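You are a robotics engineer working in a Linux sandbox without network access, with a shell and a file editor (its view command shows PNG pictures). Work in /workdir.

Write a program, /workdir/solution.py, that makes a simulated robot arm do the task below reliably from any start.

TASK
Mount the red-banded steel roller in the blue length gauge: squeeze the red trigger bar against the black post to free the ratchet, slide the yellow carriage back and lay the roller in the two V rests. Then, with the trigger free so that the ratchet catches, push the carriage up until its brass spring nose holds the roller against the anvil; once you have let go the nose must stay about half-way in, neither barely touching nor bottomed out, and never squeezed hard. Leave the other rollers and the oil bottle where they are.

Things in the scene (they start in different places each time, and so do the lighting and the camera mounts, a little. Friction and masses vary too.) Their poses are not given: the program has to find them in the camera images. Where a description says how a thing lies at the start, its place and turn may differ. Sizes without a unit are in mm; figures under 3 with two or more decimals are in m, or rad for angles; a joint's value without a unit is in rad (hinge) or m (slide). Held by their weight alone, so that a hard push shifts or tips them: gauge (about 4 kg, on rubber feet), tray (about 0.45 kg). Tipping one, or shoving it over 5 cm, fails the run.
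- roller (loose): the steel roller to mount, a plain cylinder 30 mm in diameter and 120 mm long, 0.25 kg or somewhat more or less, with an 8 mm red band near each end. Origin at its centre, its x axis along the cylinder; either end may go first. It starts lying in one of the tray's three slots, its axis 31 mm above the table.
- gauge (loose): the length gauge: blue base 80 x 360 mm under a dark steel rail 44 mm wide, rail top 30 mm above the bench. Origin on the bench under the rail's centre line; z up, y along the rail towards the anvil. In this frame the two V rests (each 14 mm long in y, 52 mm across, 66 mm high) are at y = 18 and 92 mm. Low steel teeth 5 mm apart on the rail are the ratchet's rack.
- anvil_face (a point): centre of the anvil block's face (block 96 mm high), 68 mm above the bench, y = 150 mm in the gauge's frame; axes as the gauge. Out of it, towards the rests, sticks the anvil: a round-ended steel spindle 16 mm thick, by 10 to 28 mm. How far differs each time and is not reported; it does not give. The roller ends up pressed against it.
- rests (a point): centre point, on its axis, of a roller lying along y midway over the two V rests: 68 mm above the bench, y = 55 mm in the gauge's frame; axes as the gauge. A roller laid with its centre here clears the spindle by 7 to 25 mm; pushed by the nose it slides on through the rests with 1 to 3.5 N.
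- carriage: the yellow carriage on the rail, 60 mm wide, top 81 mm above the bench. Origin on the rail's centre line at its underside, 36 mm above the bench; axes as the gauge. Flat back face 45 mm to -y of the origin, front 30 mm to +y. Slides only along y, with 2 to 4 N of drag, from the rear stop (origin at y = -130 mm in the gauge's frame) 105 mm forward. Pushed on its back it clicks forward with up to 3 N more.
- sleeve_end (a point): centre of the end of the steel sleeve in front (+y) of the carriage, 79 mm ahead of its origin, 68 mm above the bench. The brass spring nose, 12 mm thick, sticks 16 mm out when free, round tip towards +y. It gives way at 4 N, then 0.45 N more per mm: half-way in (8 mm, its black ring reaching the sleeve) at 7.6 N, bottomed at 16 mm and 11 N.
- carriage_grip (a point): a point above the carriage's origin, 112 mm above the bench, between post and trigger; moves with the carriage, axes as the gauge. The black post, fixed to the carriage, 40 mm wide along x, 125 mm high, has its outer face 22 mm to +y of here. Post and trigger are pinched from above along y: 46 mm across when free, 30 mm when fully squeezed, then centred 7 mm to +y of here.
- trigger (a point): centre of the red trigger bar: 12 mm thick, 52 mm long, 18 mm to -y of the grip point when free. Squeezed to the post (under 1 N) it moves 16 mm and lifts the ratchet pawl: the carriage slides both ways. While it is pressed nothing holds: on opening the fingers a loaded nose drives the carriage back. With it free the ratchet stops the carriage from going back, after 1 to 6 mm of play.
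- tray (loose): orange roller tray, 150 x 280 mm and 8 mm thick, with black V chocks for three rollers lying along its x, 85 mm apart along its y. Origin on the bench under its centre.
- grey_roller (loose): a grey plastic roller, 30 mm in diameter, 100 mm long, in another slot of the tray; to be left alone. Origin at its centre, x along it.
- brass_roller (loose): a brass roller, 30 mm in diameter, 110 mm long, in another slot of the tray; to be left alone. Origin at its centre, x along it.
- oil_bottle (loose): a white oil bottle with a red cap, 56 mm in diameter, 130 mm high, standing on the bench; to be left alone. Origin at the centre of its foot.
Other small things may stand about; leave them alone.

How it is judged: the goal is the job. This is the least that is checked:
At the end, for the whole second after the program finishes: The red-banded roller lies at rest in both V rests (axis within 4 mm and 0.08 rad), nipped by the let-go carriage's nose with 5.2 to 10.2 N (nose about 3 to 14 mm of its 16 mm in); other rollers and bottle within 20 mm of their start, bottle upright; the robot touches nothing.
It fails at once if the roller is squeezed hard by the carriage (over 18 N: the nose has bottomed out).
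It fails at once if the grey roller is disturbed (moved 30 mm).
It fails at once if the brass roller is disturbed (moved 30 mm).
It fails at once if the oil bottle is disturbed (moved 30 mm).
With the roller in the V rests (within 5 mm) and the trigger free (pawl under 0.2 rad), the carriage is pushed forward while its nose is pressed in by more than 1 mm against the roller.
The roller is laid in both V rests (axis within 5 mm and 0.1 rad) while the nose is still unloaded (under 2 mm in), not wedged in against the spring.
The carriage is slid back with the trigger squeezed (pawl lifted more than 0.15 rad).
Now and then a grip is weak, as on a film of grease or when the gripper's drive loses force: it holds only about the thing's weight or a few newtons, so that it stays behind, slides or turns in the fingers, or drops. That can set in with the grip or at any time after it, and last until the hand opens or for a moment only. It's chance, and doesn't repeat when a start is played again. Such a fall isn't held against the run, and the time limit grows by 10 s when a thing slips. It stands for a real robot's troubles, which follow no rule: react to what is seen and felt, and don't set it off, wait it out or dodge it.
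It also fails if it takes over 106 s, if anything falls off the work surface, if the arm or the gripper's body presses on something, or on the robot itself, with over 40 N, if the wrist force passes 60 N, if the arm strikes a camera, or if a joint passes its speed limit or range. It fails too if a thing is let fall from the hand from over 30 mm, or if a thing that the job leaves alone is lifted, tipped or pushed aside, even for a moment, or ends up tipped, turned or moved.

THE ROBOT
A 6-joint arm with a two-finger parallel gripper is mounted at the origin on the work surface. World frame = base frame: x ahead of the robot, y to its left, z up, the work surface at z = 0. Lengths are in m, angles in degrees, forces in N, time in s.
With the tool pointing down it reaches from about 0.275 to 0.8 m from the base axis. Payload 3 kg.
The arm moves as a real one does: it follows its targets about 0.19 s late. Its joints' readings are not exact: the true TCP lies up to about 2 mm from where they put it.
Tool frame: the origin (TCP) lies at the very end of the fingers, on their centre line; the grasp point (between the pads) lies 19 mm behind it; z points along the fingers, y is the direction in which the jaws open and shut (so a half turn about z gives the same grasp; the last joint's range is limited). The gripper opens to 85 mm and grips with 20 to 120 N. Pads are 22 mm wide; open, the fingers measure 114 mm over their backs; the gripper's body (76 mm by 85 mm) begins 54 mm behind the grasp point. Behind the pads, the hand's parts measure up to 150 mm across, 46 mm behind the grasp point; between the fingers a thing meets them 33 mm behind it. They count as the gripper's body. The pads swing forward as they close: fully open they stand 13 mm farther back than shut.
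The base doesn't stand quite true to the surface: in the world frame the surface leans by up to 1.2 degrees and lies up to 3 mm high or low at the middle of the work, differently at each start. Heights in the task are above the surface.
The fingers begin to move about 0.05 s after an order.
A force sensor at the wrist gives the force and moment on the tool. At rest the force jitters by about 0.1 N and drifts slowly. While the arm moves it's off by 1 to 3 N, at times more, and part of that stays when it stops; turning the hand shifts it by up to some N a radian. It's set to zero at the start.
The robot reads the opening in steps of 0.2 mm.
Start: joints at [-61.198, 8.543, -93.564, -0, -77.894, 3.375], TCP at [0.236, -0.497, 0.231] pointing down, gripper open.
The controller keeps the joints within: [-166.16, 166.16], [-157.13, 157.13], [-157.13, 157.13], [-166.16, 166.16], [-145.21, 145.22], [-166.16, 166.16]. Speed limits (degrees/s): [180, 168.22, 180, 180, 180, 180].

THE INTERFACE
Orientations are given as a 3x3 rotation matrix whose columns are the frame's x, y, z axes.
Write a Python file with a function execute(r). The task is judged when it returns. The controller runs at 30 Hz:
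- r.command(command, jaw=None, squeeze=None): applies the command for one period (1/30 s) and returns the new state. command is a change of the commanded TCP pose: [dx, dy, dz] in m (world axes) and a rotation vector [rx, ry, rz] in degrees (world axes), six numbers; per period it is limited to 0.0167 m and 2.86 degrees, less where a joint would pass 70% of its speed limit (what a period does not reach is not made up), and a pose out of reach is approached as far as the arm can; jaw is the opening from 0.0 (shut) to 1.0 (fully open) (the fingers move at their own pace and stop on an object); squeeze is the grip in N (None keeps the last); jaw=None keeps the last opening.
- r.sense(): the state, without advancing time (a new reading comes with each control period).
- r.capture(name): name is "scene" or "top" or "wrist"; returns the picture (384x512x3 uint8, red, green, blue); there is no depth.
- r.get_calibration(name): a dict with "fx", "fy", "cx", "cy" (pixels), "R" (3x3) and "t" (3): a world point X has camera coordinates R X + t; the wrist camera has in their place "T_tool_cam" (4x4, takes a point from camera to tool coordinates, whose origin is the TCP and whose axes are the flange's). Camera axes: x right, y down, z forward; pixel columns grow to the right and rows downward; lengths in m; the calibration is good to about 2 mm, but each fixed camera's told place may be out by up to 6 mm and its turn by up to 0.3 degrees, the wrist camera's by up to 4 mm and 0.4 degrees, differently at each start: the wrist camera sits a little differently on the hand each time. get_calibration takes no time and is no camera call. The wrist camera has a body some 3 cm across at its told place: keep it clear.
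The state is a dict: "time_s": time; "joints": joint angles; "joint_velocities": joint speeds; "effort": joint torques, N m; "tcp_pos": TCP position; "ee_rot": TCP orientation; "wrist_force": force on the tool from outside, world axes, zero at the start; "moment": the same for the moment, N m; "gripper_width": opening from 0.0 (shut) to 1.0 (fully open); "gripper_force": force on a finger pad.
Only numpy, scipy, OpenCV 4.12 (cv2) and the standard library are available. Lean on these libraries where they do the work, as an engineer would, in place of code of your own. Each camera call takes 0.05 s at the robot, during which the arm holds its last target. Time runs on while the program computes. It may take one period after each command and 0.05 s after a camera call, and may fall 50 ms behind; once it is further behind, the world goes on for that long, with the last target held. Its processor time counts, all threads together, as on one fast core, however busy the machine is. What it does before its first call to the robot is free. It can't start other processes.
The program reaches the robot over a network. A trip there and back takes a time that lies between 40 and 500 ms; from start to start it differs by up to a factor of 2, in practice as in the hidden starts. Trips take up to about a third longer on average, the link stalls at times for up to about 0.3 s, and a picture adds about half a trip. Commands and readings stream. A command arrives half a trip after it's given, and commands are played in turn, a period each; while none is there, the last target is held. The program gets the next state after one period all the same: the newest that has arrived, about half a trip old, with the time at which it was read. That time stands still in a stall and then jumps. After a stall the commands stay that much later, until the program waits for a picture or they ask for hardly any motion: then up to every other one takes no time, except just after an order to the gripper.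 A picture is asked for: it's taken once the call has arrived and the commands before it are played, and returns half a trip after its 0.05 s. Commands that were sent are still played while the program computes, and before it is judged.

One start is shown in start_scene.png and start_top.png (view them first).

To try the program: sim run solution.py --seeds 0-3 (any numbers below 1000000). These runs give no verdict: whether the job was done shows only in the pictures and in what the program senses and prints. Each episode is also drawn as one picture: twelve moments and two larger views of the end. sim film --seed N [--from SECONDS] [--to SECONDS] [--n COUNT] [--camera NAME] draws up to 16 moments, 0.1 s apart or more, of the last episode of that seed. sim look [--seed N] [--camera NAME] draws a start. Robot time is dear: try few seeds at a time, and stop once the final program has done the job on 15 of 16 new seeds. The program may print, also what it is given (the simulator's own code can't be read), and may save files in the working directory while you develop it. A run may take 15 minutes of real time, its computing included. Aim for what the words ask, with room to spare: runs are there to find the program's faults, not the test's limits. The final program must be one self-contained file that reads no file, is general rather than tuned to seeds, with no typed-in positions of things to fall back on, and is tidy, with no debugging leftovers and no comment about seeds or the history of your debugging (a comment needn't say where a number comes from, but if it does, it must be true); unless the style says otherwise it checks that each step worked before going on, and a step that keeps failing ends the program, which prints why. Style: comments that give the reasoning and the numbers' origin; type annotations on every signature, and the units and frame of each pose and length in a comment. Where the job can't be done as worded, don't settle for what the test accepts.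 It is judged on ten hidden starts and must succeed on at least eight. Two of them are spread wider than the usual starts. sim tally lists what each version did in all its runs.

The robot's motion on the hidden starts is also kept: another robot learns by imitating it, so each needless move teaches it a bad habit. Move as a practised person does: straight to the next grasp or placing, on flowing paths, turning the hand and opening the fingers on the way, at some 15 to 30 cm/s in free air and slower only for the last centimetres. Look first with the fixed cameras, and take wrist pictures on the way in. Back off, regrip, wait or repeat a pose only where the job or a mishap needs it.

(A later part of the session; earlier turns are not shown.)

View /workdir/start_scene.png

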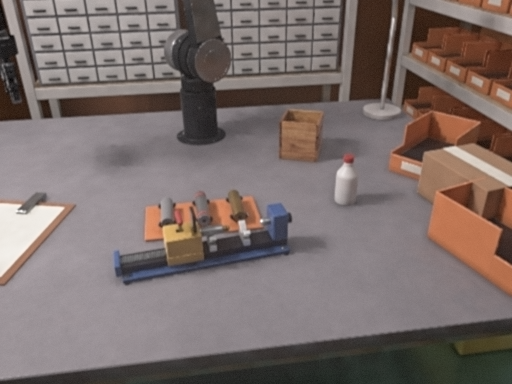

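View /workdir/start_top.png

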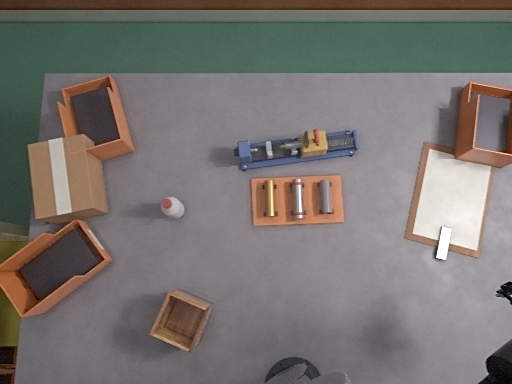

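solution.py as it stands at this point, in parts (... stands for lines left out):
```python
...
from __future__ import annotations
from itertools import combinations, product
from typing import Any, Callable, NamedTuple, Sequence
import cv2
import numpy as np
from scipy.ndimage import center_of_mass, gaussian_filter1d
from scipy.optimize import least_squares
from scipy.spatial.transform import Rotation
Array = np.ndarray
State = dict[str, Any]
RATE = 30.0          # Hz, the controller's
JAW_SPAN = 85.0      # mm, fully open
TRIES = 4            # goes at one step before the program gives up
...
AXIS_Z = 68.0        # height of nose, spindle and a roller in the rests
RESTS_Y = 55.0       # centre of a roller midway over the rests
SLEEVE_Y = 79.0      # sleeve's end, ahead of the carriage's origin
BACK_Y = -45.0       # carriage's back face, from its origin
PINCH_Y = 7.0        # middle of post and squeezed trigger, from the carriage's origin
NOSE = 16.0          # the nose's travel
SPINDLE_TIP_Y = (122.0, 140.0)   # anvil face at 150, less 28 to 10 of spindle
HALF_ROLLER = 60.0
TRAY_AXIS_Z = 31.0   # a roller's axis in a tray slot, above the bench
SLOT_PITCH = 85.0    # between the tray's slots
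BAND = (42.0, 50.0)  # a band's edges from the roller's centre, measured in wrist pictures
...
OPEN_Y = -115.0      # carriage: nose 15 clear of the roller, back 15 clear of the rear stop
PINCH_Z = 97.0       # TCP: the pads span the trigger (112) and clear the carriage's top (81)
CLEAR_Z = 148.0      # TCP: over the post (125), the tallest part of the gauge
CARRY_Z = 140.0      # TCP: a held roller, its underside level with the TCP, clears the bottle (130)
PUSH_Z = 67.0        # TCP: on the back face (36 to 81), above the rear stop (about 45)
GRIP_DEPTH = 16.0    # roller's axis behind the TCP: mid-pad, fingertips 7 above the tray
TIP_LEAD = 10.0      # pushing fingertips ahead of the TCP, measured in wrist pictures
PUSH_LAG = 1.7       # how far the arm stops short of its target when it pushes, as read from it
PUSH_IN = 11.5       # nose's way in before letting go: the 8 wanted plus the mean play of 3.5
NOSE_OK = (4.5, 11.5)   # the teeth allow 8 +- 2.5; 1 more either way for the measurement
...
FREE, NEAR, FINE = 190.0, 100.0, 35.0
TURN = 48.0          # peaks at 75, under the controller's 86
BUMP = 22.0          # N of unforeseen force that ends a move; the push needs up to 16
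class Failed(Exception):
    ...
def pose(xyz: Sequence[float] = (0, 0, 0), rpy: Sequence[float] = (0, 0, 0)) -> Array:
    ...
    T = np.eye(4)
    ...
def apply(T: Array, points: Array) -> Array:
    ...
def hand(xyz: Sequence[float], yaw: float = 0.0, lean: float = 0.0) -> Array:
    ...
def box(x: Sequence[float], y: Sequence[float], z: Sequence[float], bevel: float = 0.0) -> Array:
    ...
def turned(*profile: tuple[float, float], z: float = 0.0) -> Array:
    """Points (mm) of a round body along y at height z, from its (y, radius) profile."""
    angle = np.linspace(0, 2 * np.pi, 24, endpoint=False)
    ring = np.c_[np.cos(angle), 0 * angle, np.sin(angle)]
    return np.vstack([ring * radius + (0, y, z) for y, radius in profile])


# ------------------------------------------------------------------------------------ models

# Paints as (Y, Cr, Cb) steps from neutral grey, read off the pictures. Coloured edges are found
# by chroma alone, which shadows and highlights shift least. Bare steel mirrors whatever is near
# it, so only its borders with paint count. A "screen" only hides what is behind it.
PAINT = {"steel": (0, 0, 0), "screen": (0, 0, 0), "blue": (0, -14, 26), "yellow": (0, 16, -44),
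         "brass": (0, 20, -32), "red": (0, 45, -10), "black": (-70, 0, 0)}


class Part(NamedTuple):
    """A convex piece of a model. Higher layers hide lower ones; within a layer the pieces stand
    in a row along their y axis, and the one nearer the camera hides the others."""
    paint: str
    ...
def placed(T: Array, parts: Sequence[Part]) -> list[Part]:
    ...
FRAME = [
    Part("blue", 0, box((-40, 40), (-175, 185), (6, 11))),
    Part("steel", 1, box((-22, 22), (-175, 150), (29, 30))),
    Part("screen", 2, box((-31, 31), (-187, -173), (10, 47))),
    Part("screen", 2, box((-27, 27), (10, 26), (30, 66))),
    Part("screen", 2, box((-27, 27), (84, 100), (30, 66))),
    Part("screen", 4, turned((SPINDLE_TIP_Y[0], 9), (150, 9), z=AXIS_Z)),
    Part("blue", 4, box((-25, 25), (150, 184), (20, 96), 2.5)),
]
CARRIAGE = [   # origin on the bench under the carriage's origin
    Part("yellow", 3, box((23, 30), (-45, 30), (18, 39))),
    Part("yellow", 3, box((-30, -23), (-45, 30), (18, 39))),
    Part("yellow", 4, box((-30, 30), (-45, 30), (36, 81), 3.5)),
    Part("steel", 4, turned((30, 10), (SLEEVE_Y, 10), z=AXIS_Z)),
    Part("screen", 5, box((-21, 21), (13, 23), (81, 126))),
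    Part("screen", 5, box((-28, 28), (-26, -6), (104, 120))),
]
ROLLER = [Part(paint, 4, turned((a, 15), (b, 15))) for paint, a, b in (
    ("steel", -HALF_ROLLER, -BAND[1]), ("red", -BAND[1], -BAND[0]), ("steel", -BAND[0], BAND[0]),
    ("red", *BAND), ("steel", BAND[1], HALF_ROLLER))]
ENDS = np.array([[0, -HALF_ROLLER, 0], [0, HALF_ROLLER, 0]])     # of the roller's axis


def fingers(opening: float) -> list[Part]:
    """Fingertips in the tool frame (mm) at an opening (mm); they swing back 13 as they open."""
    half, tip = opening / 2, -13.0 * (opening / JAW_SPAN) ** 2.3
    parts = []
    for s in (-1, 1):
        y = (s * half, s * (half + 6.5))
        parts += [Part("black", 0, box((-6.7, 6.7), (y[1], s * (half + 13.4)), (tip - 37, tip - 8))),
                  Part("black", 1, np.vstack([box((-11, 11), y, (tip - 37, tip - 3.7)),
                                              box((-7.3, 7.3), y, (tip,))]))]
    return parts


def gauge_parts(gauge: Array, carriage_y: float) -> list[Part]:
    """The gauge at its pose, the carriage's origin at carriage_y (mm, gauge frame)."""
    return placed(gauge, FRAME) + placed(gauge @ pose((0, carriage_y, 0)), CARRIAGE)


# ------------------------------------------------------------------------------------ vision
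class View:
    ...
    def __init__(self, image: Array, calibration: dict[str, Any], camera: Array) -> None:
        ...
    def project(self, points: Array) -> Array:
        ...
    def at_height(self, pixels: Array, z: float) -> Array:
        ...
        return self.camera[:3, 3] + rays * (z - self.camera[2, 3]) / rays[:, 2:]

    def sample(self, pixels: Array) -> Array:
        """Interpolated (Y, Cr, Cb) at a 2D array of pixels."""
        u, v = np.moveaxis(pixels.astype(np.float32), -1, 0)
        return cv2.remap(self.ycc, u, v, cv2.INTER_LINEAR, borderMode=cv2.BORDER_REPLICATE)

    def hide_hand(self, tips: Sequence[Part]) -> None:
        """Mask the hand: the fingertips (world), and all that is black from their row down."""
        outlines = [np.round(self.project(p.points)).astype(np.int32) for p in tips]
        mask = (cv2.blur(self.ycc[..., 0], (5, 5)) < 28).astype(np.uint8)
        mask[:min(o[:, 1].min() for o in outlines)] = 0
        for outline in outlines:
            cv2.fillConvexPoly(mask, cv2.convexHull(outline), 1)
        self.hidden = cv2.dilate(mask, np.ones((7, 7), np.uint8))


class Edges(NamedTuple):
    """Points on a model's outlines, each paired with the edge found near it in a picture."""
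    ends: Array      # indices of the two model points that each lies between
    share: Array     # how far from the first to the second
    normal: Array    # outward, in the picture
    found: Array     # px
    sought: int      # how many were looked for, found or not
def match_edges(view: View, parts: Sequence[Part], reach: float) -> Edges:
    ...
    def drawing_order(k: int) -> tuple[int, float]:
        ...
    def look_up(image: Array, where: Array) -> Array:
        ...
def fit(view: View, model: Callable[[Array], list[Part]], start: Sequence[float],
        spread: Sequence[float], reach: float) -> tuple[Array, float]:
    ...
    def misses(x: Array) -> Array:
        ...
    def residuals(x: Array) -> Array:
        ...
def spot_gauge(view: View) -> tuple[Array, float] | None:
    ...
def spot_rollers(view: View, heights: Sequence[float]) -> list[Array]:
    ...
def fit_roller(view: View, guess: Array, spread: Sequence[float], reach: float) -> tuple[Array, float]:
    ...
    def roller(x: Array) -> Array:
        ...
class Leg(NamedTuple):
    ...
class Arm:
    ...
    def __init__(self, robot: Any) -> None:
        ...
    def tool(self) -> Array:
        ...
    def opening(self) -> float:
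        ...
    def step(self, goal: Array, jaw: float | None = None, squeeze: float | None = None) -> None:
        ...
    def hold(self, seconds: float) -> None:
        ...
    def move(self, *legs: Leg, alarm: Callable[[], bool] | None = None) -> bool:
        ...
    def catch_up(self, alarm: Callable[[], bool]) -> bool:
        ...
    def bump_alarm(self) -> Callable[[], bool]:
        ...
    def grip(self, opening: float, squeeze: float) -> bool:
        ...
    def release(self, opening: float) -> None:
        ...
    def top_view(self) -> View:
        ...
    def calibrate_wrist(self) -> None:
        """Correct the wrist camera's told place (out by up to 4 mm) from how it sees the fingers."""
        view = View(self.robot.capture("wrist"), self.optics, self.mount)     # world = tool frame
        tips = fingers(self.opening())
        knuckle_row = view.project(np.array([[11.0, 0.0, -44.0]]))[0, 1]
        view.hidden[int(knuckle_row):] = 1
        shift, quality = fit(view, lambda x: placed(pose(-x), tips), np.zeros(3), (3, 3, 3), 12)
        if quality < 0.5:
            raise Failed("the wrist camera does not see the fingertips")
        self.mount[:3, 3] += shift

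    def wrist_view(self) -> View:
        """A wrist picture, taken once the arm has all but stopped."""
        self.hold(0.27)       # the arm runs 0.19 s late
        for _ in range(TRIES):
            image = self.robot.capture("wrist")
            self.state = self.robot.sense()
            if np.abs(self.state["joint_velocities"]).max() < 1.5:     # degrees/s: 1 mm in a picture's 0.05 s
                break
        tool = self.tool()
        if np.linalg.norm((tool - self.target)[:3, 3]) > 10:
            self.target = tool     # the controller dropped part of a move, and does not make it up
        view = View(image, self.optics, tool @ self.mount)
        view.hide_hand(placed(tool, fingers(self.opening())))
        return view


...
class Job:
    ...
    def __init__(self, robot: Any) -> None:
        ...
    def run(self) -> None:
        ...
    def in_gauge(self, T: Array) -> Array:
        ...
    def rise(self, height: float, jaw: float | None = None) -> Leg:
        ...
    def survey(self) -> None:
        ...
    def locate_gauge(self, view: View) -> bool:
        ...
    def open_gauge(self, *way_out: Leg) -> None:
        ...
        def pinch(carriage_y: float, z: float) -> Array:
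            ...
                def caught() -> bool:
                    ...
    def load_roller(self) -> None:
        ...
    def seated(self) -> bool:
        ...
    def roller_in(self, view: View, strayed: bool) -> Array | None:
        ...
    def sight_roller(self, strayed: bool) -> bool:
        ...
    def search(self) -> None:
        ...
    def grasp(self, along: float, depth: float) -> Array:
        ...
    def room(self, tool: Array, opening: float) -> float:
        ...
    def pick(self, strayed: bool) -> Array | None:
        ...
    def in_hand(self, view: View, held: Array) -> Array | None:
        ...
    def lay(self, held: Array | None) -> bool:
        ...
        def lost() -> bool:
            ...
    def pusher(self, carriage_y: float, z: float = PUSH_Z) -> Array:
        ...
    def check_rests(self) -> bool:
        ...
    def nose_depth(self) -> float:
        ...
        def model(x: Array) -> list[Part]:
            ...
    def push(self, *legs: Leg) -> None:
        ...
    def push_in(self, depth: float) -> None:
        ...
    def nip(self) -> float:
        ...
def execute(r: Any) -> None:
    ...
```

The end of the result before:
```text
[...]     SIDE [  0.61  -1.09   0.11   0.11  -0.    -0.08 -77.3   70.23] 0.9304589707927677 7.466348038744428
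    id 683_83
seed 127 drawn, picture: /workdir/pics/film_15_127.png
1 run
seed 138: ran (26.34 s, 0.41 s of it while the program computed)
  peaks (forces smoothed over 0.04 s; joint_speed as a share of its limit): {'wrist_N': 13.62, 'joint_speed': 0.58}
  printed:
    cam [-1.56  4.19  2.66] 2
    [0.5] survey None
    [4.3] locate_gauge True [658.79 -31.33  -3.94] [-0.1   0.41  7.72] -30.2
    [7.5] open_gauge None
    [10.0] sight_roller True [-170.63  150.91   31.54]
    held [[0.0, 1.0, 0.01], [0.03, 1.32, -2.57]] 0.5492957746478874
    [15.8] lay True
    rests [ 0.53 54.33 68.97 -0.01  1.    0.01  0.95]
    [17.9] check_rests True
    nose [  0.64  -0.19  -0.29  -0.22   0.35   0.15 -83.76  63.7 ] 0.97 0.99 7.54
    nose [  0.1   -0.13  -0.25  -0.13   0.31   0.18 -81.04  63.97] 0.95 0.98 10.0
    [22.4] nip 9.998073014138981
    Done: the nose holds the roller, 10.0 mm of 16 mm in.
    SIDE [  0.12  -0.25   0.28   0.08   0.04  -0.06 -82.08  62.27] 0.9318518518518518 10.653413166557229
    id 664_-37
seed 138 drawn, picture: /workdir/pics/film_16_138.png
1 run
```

```bash
cd /workdir; cat > off.py <<'E'
from solution import *
import pickle,glob
np.set_printoptions(precision=2,suppress=True,linewidth=170)
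def load(n): return pickle.load(open(f'd/r_{n}.pkl','rb'))
def view(L,k,mount=None):
    _,im,s,_=L['pics'][k]; T=pose(s['tcp_pos']*1000); T[:3,:3]=s['ee_rot']; m=L['ev'][0][6] if mount is None else mount
    v=View(im,L['cal']['wrist'],T@m); v.hide_hand(placed(T,fingers(s['gripper_width']*85))); v.im=im; v.tool=T; return v
def draw(v,parts,k=4,reach=2):
    im=cv2.resize(v.im[:,:,::-1],None,fx=k,fy=k,interpolation=cv2.INTER_CUBIC); P=lambda q:np.round((q+.5)*k-.5).astype(np.int32)
    h=cv2.resize(v.hidden,None,fx=k,fy=k,interpolation=0)>0; im[h,0]=np.maximum(im[h,0],90)
    for p in parts:
        if p.paint!='screen': cv2.polylines(im,[cv2.convexHull(P(v.project(p.points)))],True,(0,255,0),1)
    for q in P(match_edges(v,parts,reach).found): cv2.circle(im,tuple(map(int,q)),2,(255,0,255),-1)
    return im
E
cat > t6.py <<'E'
from off import *
A=[];B=[];C=[]
for n in ('661_-71','664_-37','613_-84','666_36'):
    L=load(n); v=view(L,4); T,q=fit_roller(v,v.tool@pose((0,0,-16),(180,0,90)),(0.5, 8, 4, 4, 0.3),14); A.append(draw(v,placed(T,ROLLER),3)[400:1100,680:1180])
    e=L['ev'][-1]; G=e[3]
    def model(x):
        g=G@pose(x[:3],x[3:6]); return gauge_parts(g,x[6])+placed(g@pose((0,x[7],AXIS_Z)),ROLLER)
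    v=view(L,-1); x,q=fit(v,model,np.r_[np.zeros(6),e[4],e[4]+147],(3,3,2,.4,.4,.5,6,6),9)
    g=G@pose(x[:3],x[3:6]); ys=np.arange(-8,22,.1)+x[6]+79; pr=0
    rows=[]
    for dx in np.arange(-14,14.1,.25):
        rows.append(v.sample(v.project(apply(g,np.c_[ys*0+dx,ys,ys*0+68]))[None])[0,:,0])
    im=cv2.cvtColor(cv2.resize(np.uint8(rows),(500,300)),cv2.COLOR_GRAY2BGR)
    for y in (x[6]+79,x[7]-60): u=int((y-ys[0])/30*500); im[::4,u]=(0,255,0)
    B.append(im)
    if len(C)<2:
        v=view(L,-2); x,q=fit(v,model,np.r_[np.zeros(6),e[4],e[4]+147],(2,.5,2,.4,.4,.5,6,6),9); C.append(draw(v,model(x),4)[:1000,200:1200])
cv2.imwrite('m.png',np.vstack([np.hstack(A),np.hstack(B),np.hstack(C)]))
E
python3 t6.py
```

View /workdir/m.png

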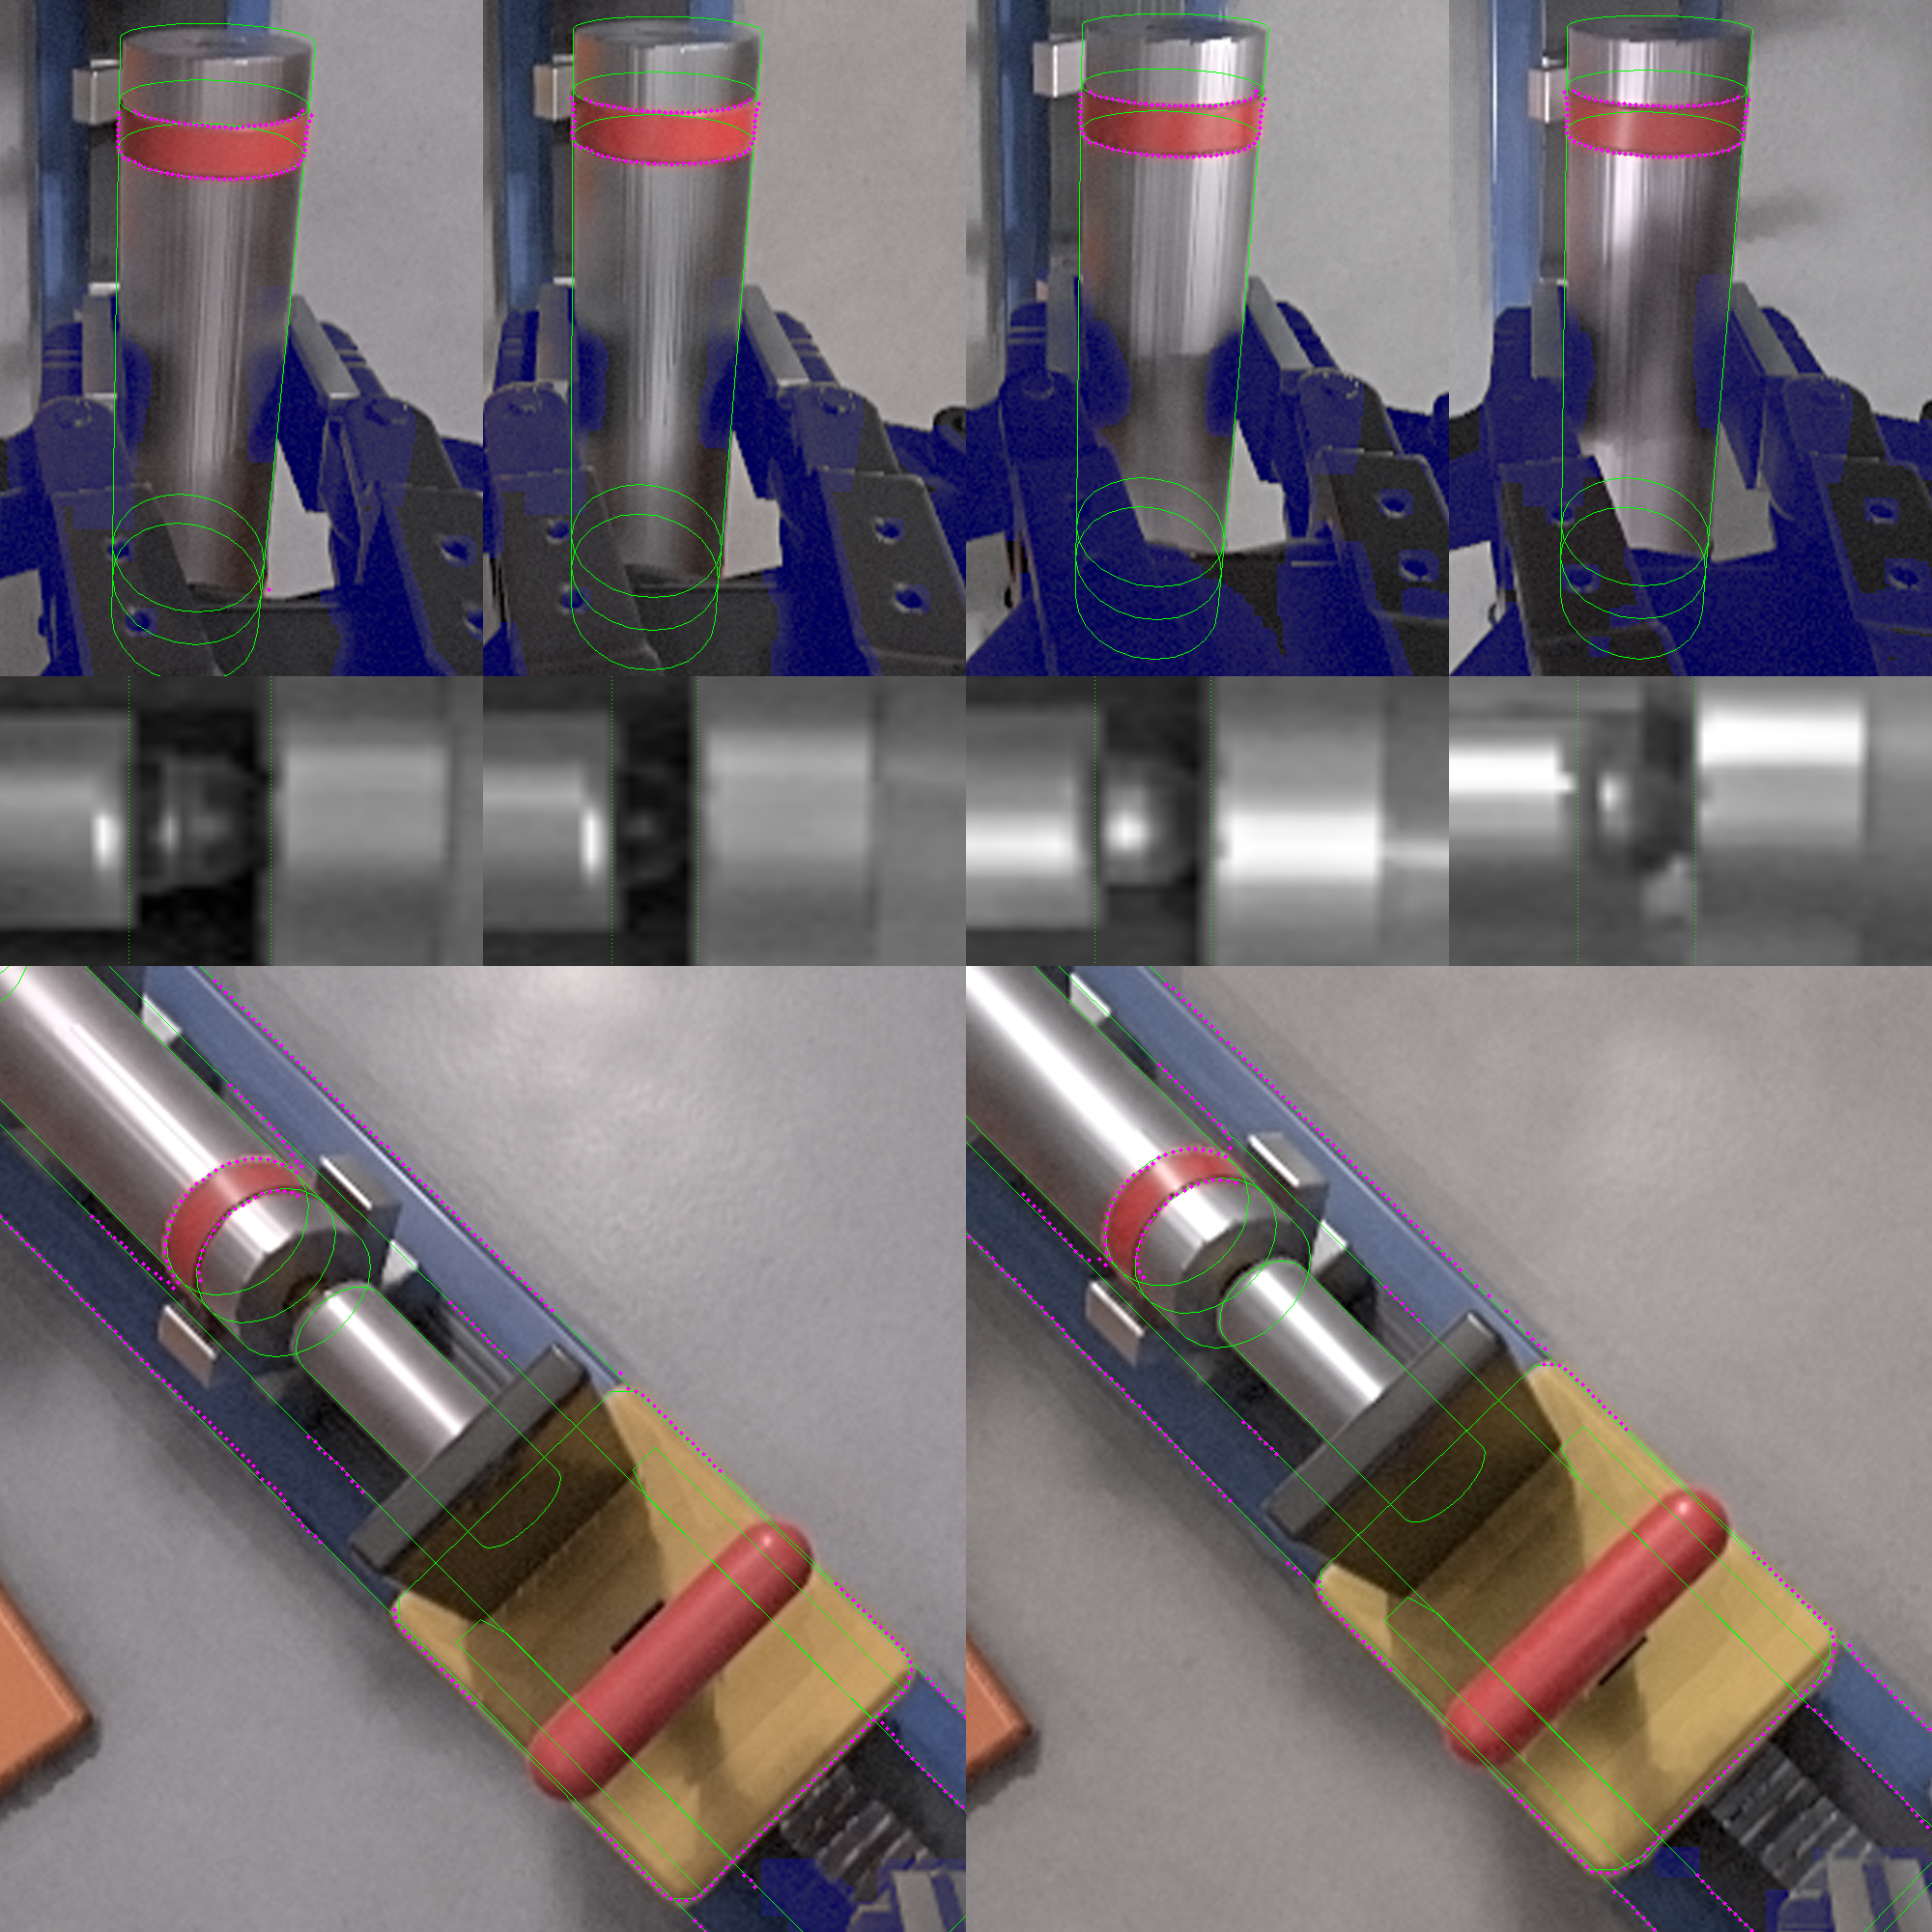

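```bash
cd /workdir; python3 - <<'E'
s=open('/workdir/solution.py').read()
s=s.replace('''ROLLER = [Part(paint, 4, turned((a, 15), (b, 15))) for paint, a, b in (
    ("steel", -HALF_ROLLER, -BAND[1]), ("red", -BAND[1], -BAND[0]), ("steel", -BAND[0], BAND[0]),
    ("red", *BAND), ("steel", BAND[1], HALF_ROLLER))]''','''ROLLER = [Part(paint, 4, turned((a, 15.4), (b, 15.4))) for paint, a, b in (     # the bands stand proud
    ("steel", -HALF_ROLLER, -BAND[1]), ("red", -BAND[1], -BAND[0]), ("steel", -BAND[0], BAND[0]),
    ("red", *BAND), ("steel", BAND[1], HALF_ROLLER))]''')
a=s.index('def fingers'); b=s.index('def gauge_parts')
s=s[:a]+'''def hand_parts(opening: float) -> list[Part]:
    """The hand in the tool frame (mm) at an opening (mm): fingertips, and screens for the rest.

    The pads swing back 13 as they open. Their outline fits 2 further back than told: with that,
    the bench is seen at height 0 on average.
    """
    half, tip = opening / 2, -2.0 - 13.0 * (opening / JAW_SPAN) ** 2.3
    parts = [Part("screen", 2, box((-38, 17), (-43, 43), (-130, -82)))]
    for s in (-1, 1):
        pad = (s * half, s * (half + 6.5))
        links = [box((-20, 20), (s * (half + 1), s * (half + 32)), (tip - 40, tip - 50)),
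                 box((-20, 20), (s * 6, s * 68), (-105,))]
        parts += [Part("black", 0, box((-6.7, 6.7), (pad[1], s * (half + 13.4)), (tip - 37, tip - 8))),
                  Part("black", 1, np.vstack([box((-11, 11), pad, (tip - 37, tip - 3.7)),
                                              box((-7.3, 7.3), pad, (tip,))])),
                  Part("screen", 2, np.vstack(links))]
    return parts


'''+s[b:]
a=s.index('    def hide_hand'); b=s.index('class Edges')
s=s[:a]+'''    def hide(self, parts: Sequence[Part]) -> None:
        """Mask what the parts (world) cover, with a margin of 3 px."""
        for part in parts:
            cv2.fillConvexPoly(self.hidden, cv2.convexHull(self.project(part.points).astype(np.int32)), 1)
        self.hidden = cv2.dilate(self.hidden, np.ones((7, 7), np.uint8))


'''+s[b:]
s=s.replace('''        tips = fingers(self.opening())
        knuckle_row = view.project(np.array([[11.0, 0.0, -44.0]]))[0, 1]
        view.hidden[int(knuckle_row):] = 1
        shift, quality = fit(view, lambda x: placed(pose(-x), tips),''','''        parts = hand_parts(self.opening())
        view.hidden[int(view.project(np.array([[11.0, 0.0, -46.0]]))[0, 1]):] = 1     # knuckles and below
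        shift, quality = fit(view, lambda x: placed(pose(-x), parts),''')
s=s.replace("view.hide_hand(placed(tool, fingers(self.opening())))","view.hide(placed(tool, hand_parts(self.opening())))")
s=s.replace(''',
         "brass": (0, 20, -32), "red"''',''',
         "red"''')
open('/workdir/solution.py','w').write(s)
s=open('off.py').read().replace("v.hide_hand(placed(T,fingers(","v.hide(placed(T,hand_parts(").replace("np.maximum(im[h,0],90)","255")
s+='''
class Replay:
    def __init__(s,L): s.L=L; s.k=0
    def sense(s): return s.L['pics'][s.k][2]
    def command(s,*a): return s.sense()
    def capture(s,n): return s.L['pics'][0 if n=='top' else s.k][1]
    def get_calibration(s,n): return s.L['cal'][n]
'''
open('off.py','w').write(s)
E
cat > t7.py <<'E'
from off import *
import solution,time
solution.print=lambda *a:None
A=[]
for n in ('661_-71','664_-37','613_-84','666_36','683_83','608_129'):
    L=load(n); r=Replay(L); j=Job(r); r.k=1; j.survey(); m=j.arm.mount; r.k=2; t=time.process_time(); j.locate_gauge(j.arm.wrist_view()); t1=time.process_time()
    R=j.roller_in(view(L,3,m),False); t2=time.process_time()
    v=view(L,4,m); T,q=fit_roller(v,v.tool@pose((0,0,-16),(180,0,90)),(0.5, 8, 4, 4, 0.3),14); H=np.linalg.inv(v.tool@pose((0,0,-16),(180,0,90)))@T
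    c=L['ev'][-1][4]; G=j.gauge
    r.k=-2; j.carriage_y=c; t3=time.process_time(); d=j.nose_depth(); t4=time.process_time()
    def model(x):
        g=G@pose(x[:3],x[3:6]); return gauge_parts(g,x[6])+placed(g@pose((0,x[7],AXIS_Z)),ROLLER)
    x,_=fit(view(L,-1,m),model,np.r_[np.zeros(6),c,c+147],(3,3,2,.4,.4,.5,6,6),9)
    print(n,m[:3,3]-L['cal']['wrist']['T_tool_cam'][:3,3]*1000,G[2,3].round(1),j.in_gauge(R)[:3,3],'held',H[:3,3],H[2,1].round(3),round(q,2),'nose %.2f side %.2f'%(d,155-x[7]+x[6]),np.array([t1-t,t2-t1,t4-t3]))
    if len(A)<3: A+=[np.vstack([draw(view(L,k,m),[Part('screen',0,box((0,1),(0,1),(0,1)))],1) for k in (2,4,5)])]
cv2.imwrite('m.png',np.hstack(A))
E
OMP_NUM_THREADS=1 python3 t7.py
```

View /workdir/m.png

```text
661_-71 [-0.31 -0.67  2.41] -1.5 [-161.01  158.49   29.27] held [ 0.19  0.92 -1.71] 0.022 0.94 nose 6.17 side 7.18 [0.32 0.17 0.44]
664_-37 [-1.57  4.19  0.68] -2.0 [-170.61  150.79   31.17] held [ 0.24  0.57 -2.55] -0.0 0.96 nose 10.39 side 10.71 [0.29 0.18 0.37]
613_-84 [-1.36 -0.3  -3.46] -0.1 [-169.36  -60.86   30.41] held [ 0.19  1.11 -1.18] 0.0 0.99 nose 7.87 side 8.85 [0.35 0.18 0.42]
666_36 [-0.76 -0.66 -2.34] 0.7 [-214.02   59.66   32.35] held [ 0.25  1.37 -2.91] -0.004 0.99 nose 8.66 side 8.60 [0.33 0.16 0.42]
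683_83 [ 1.26  0.61 -1.13] -0.4 [-240.5   109.93   30.  ] held [ 0.19  0.73 -2.22] 0.024 0.96 nose 6.59 side 7.53 [0.31 0.14 0.4 ]
608_129 [-2.55 -1.5  -0.94] -0.3 [-173.57  -86.35   30.49] held [ 0.36  1.83 -3.25] 0.007 1.0 nose 8.97 side 9.22 [0.31 0.19 0.39]
```

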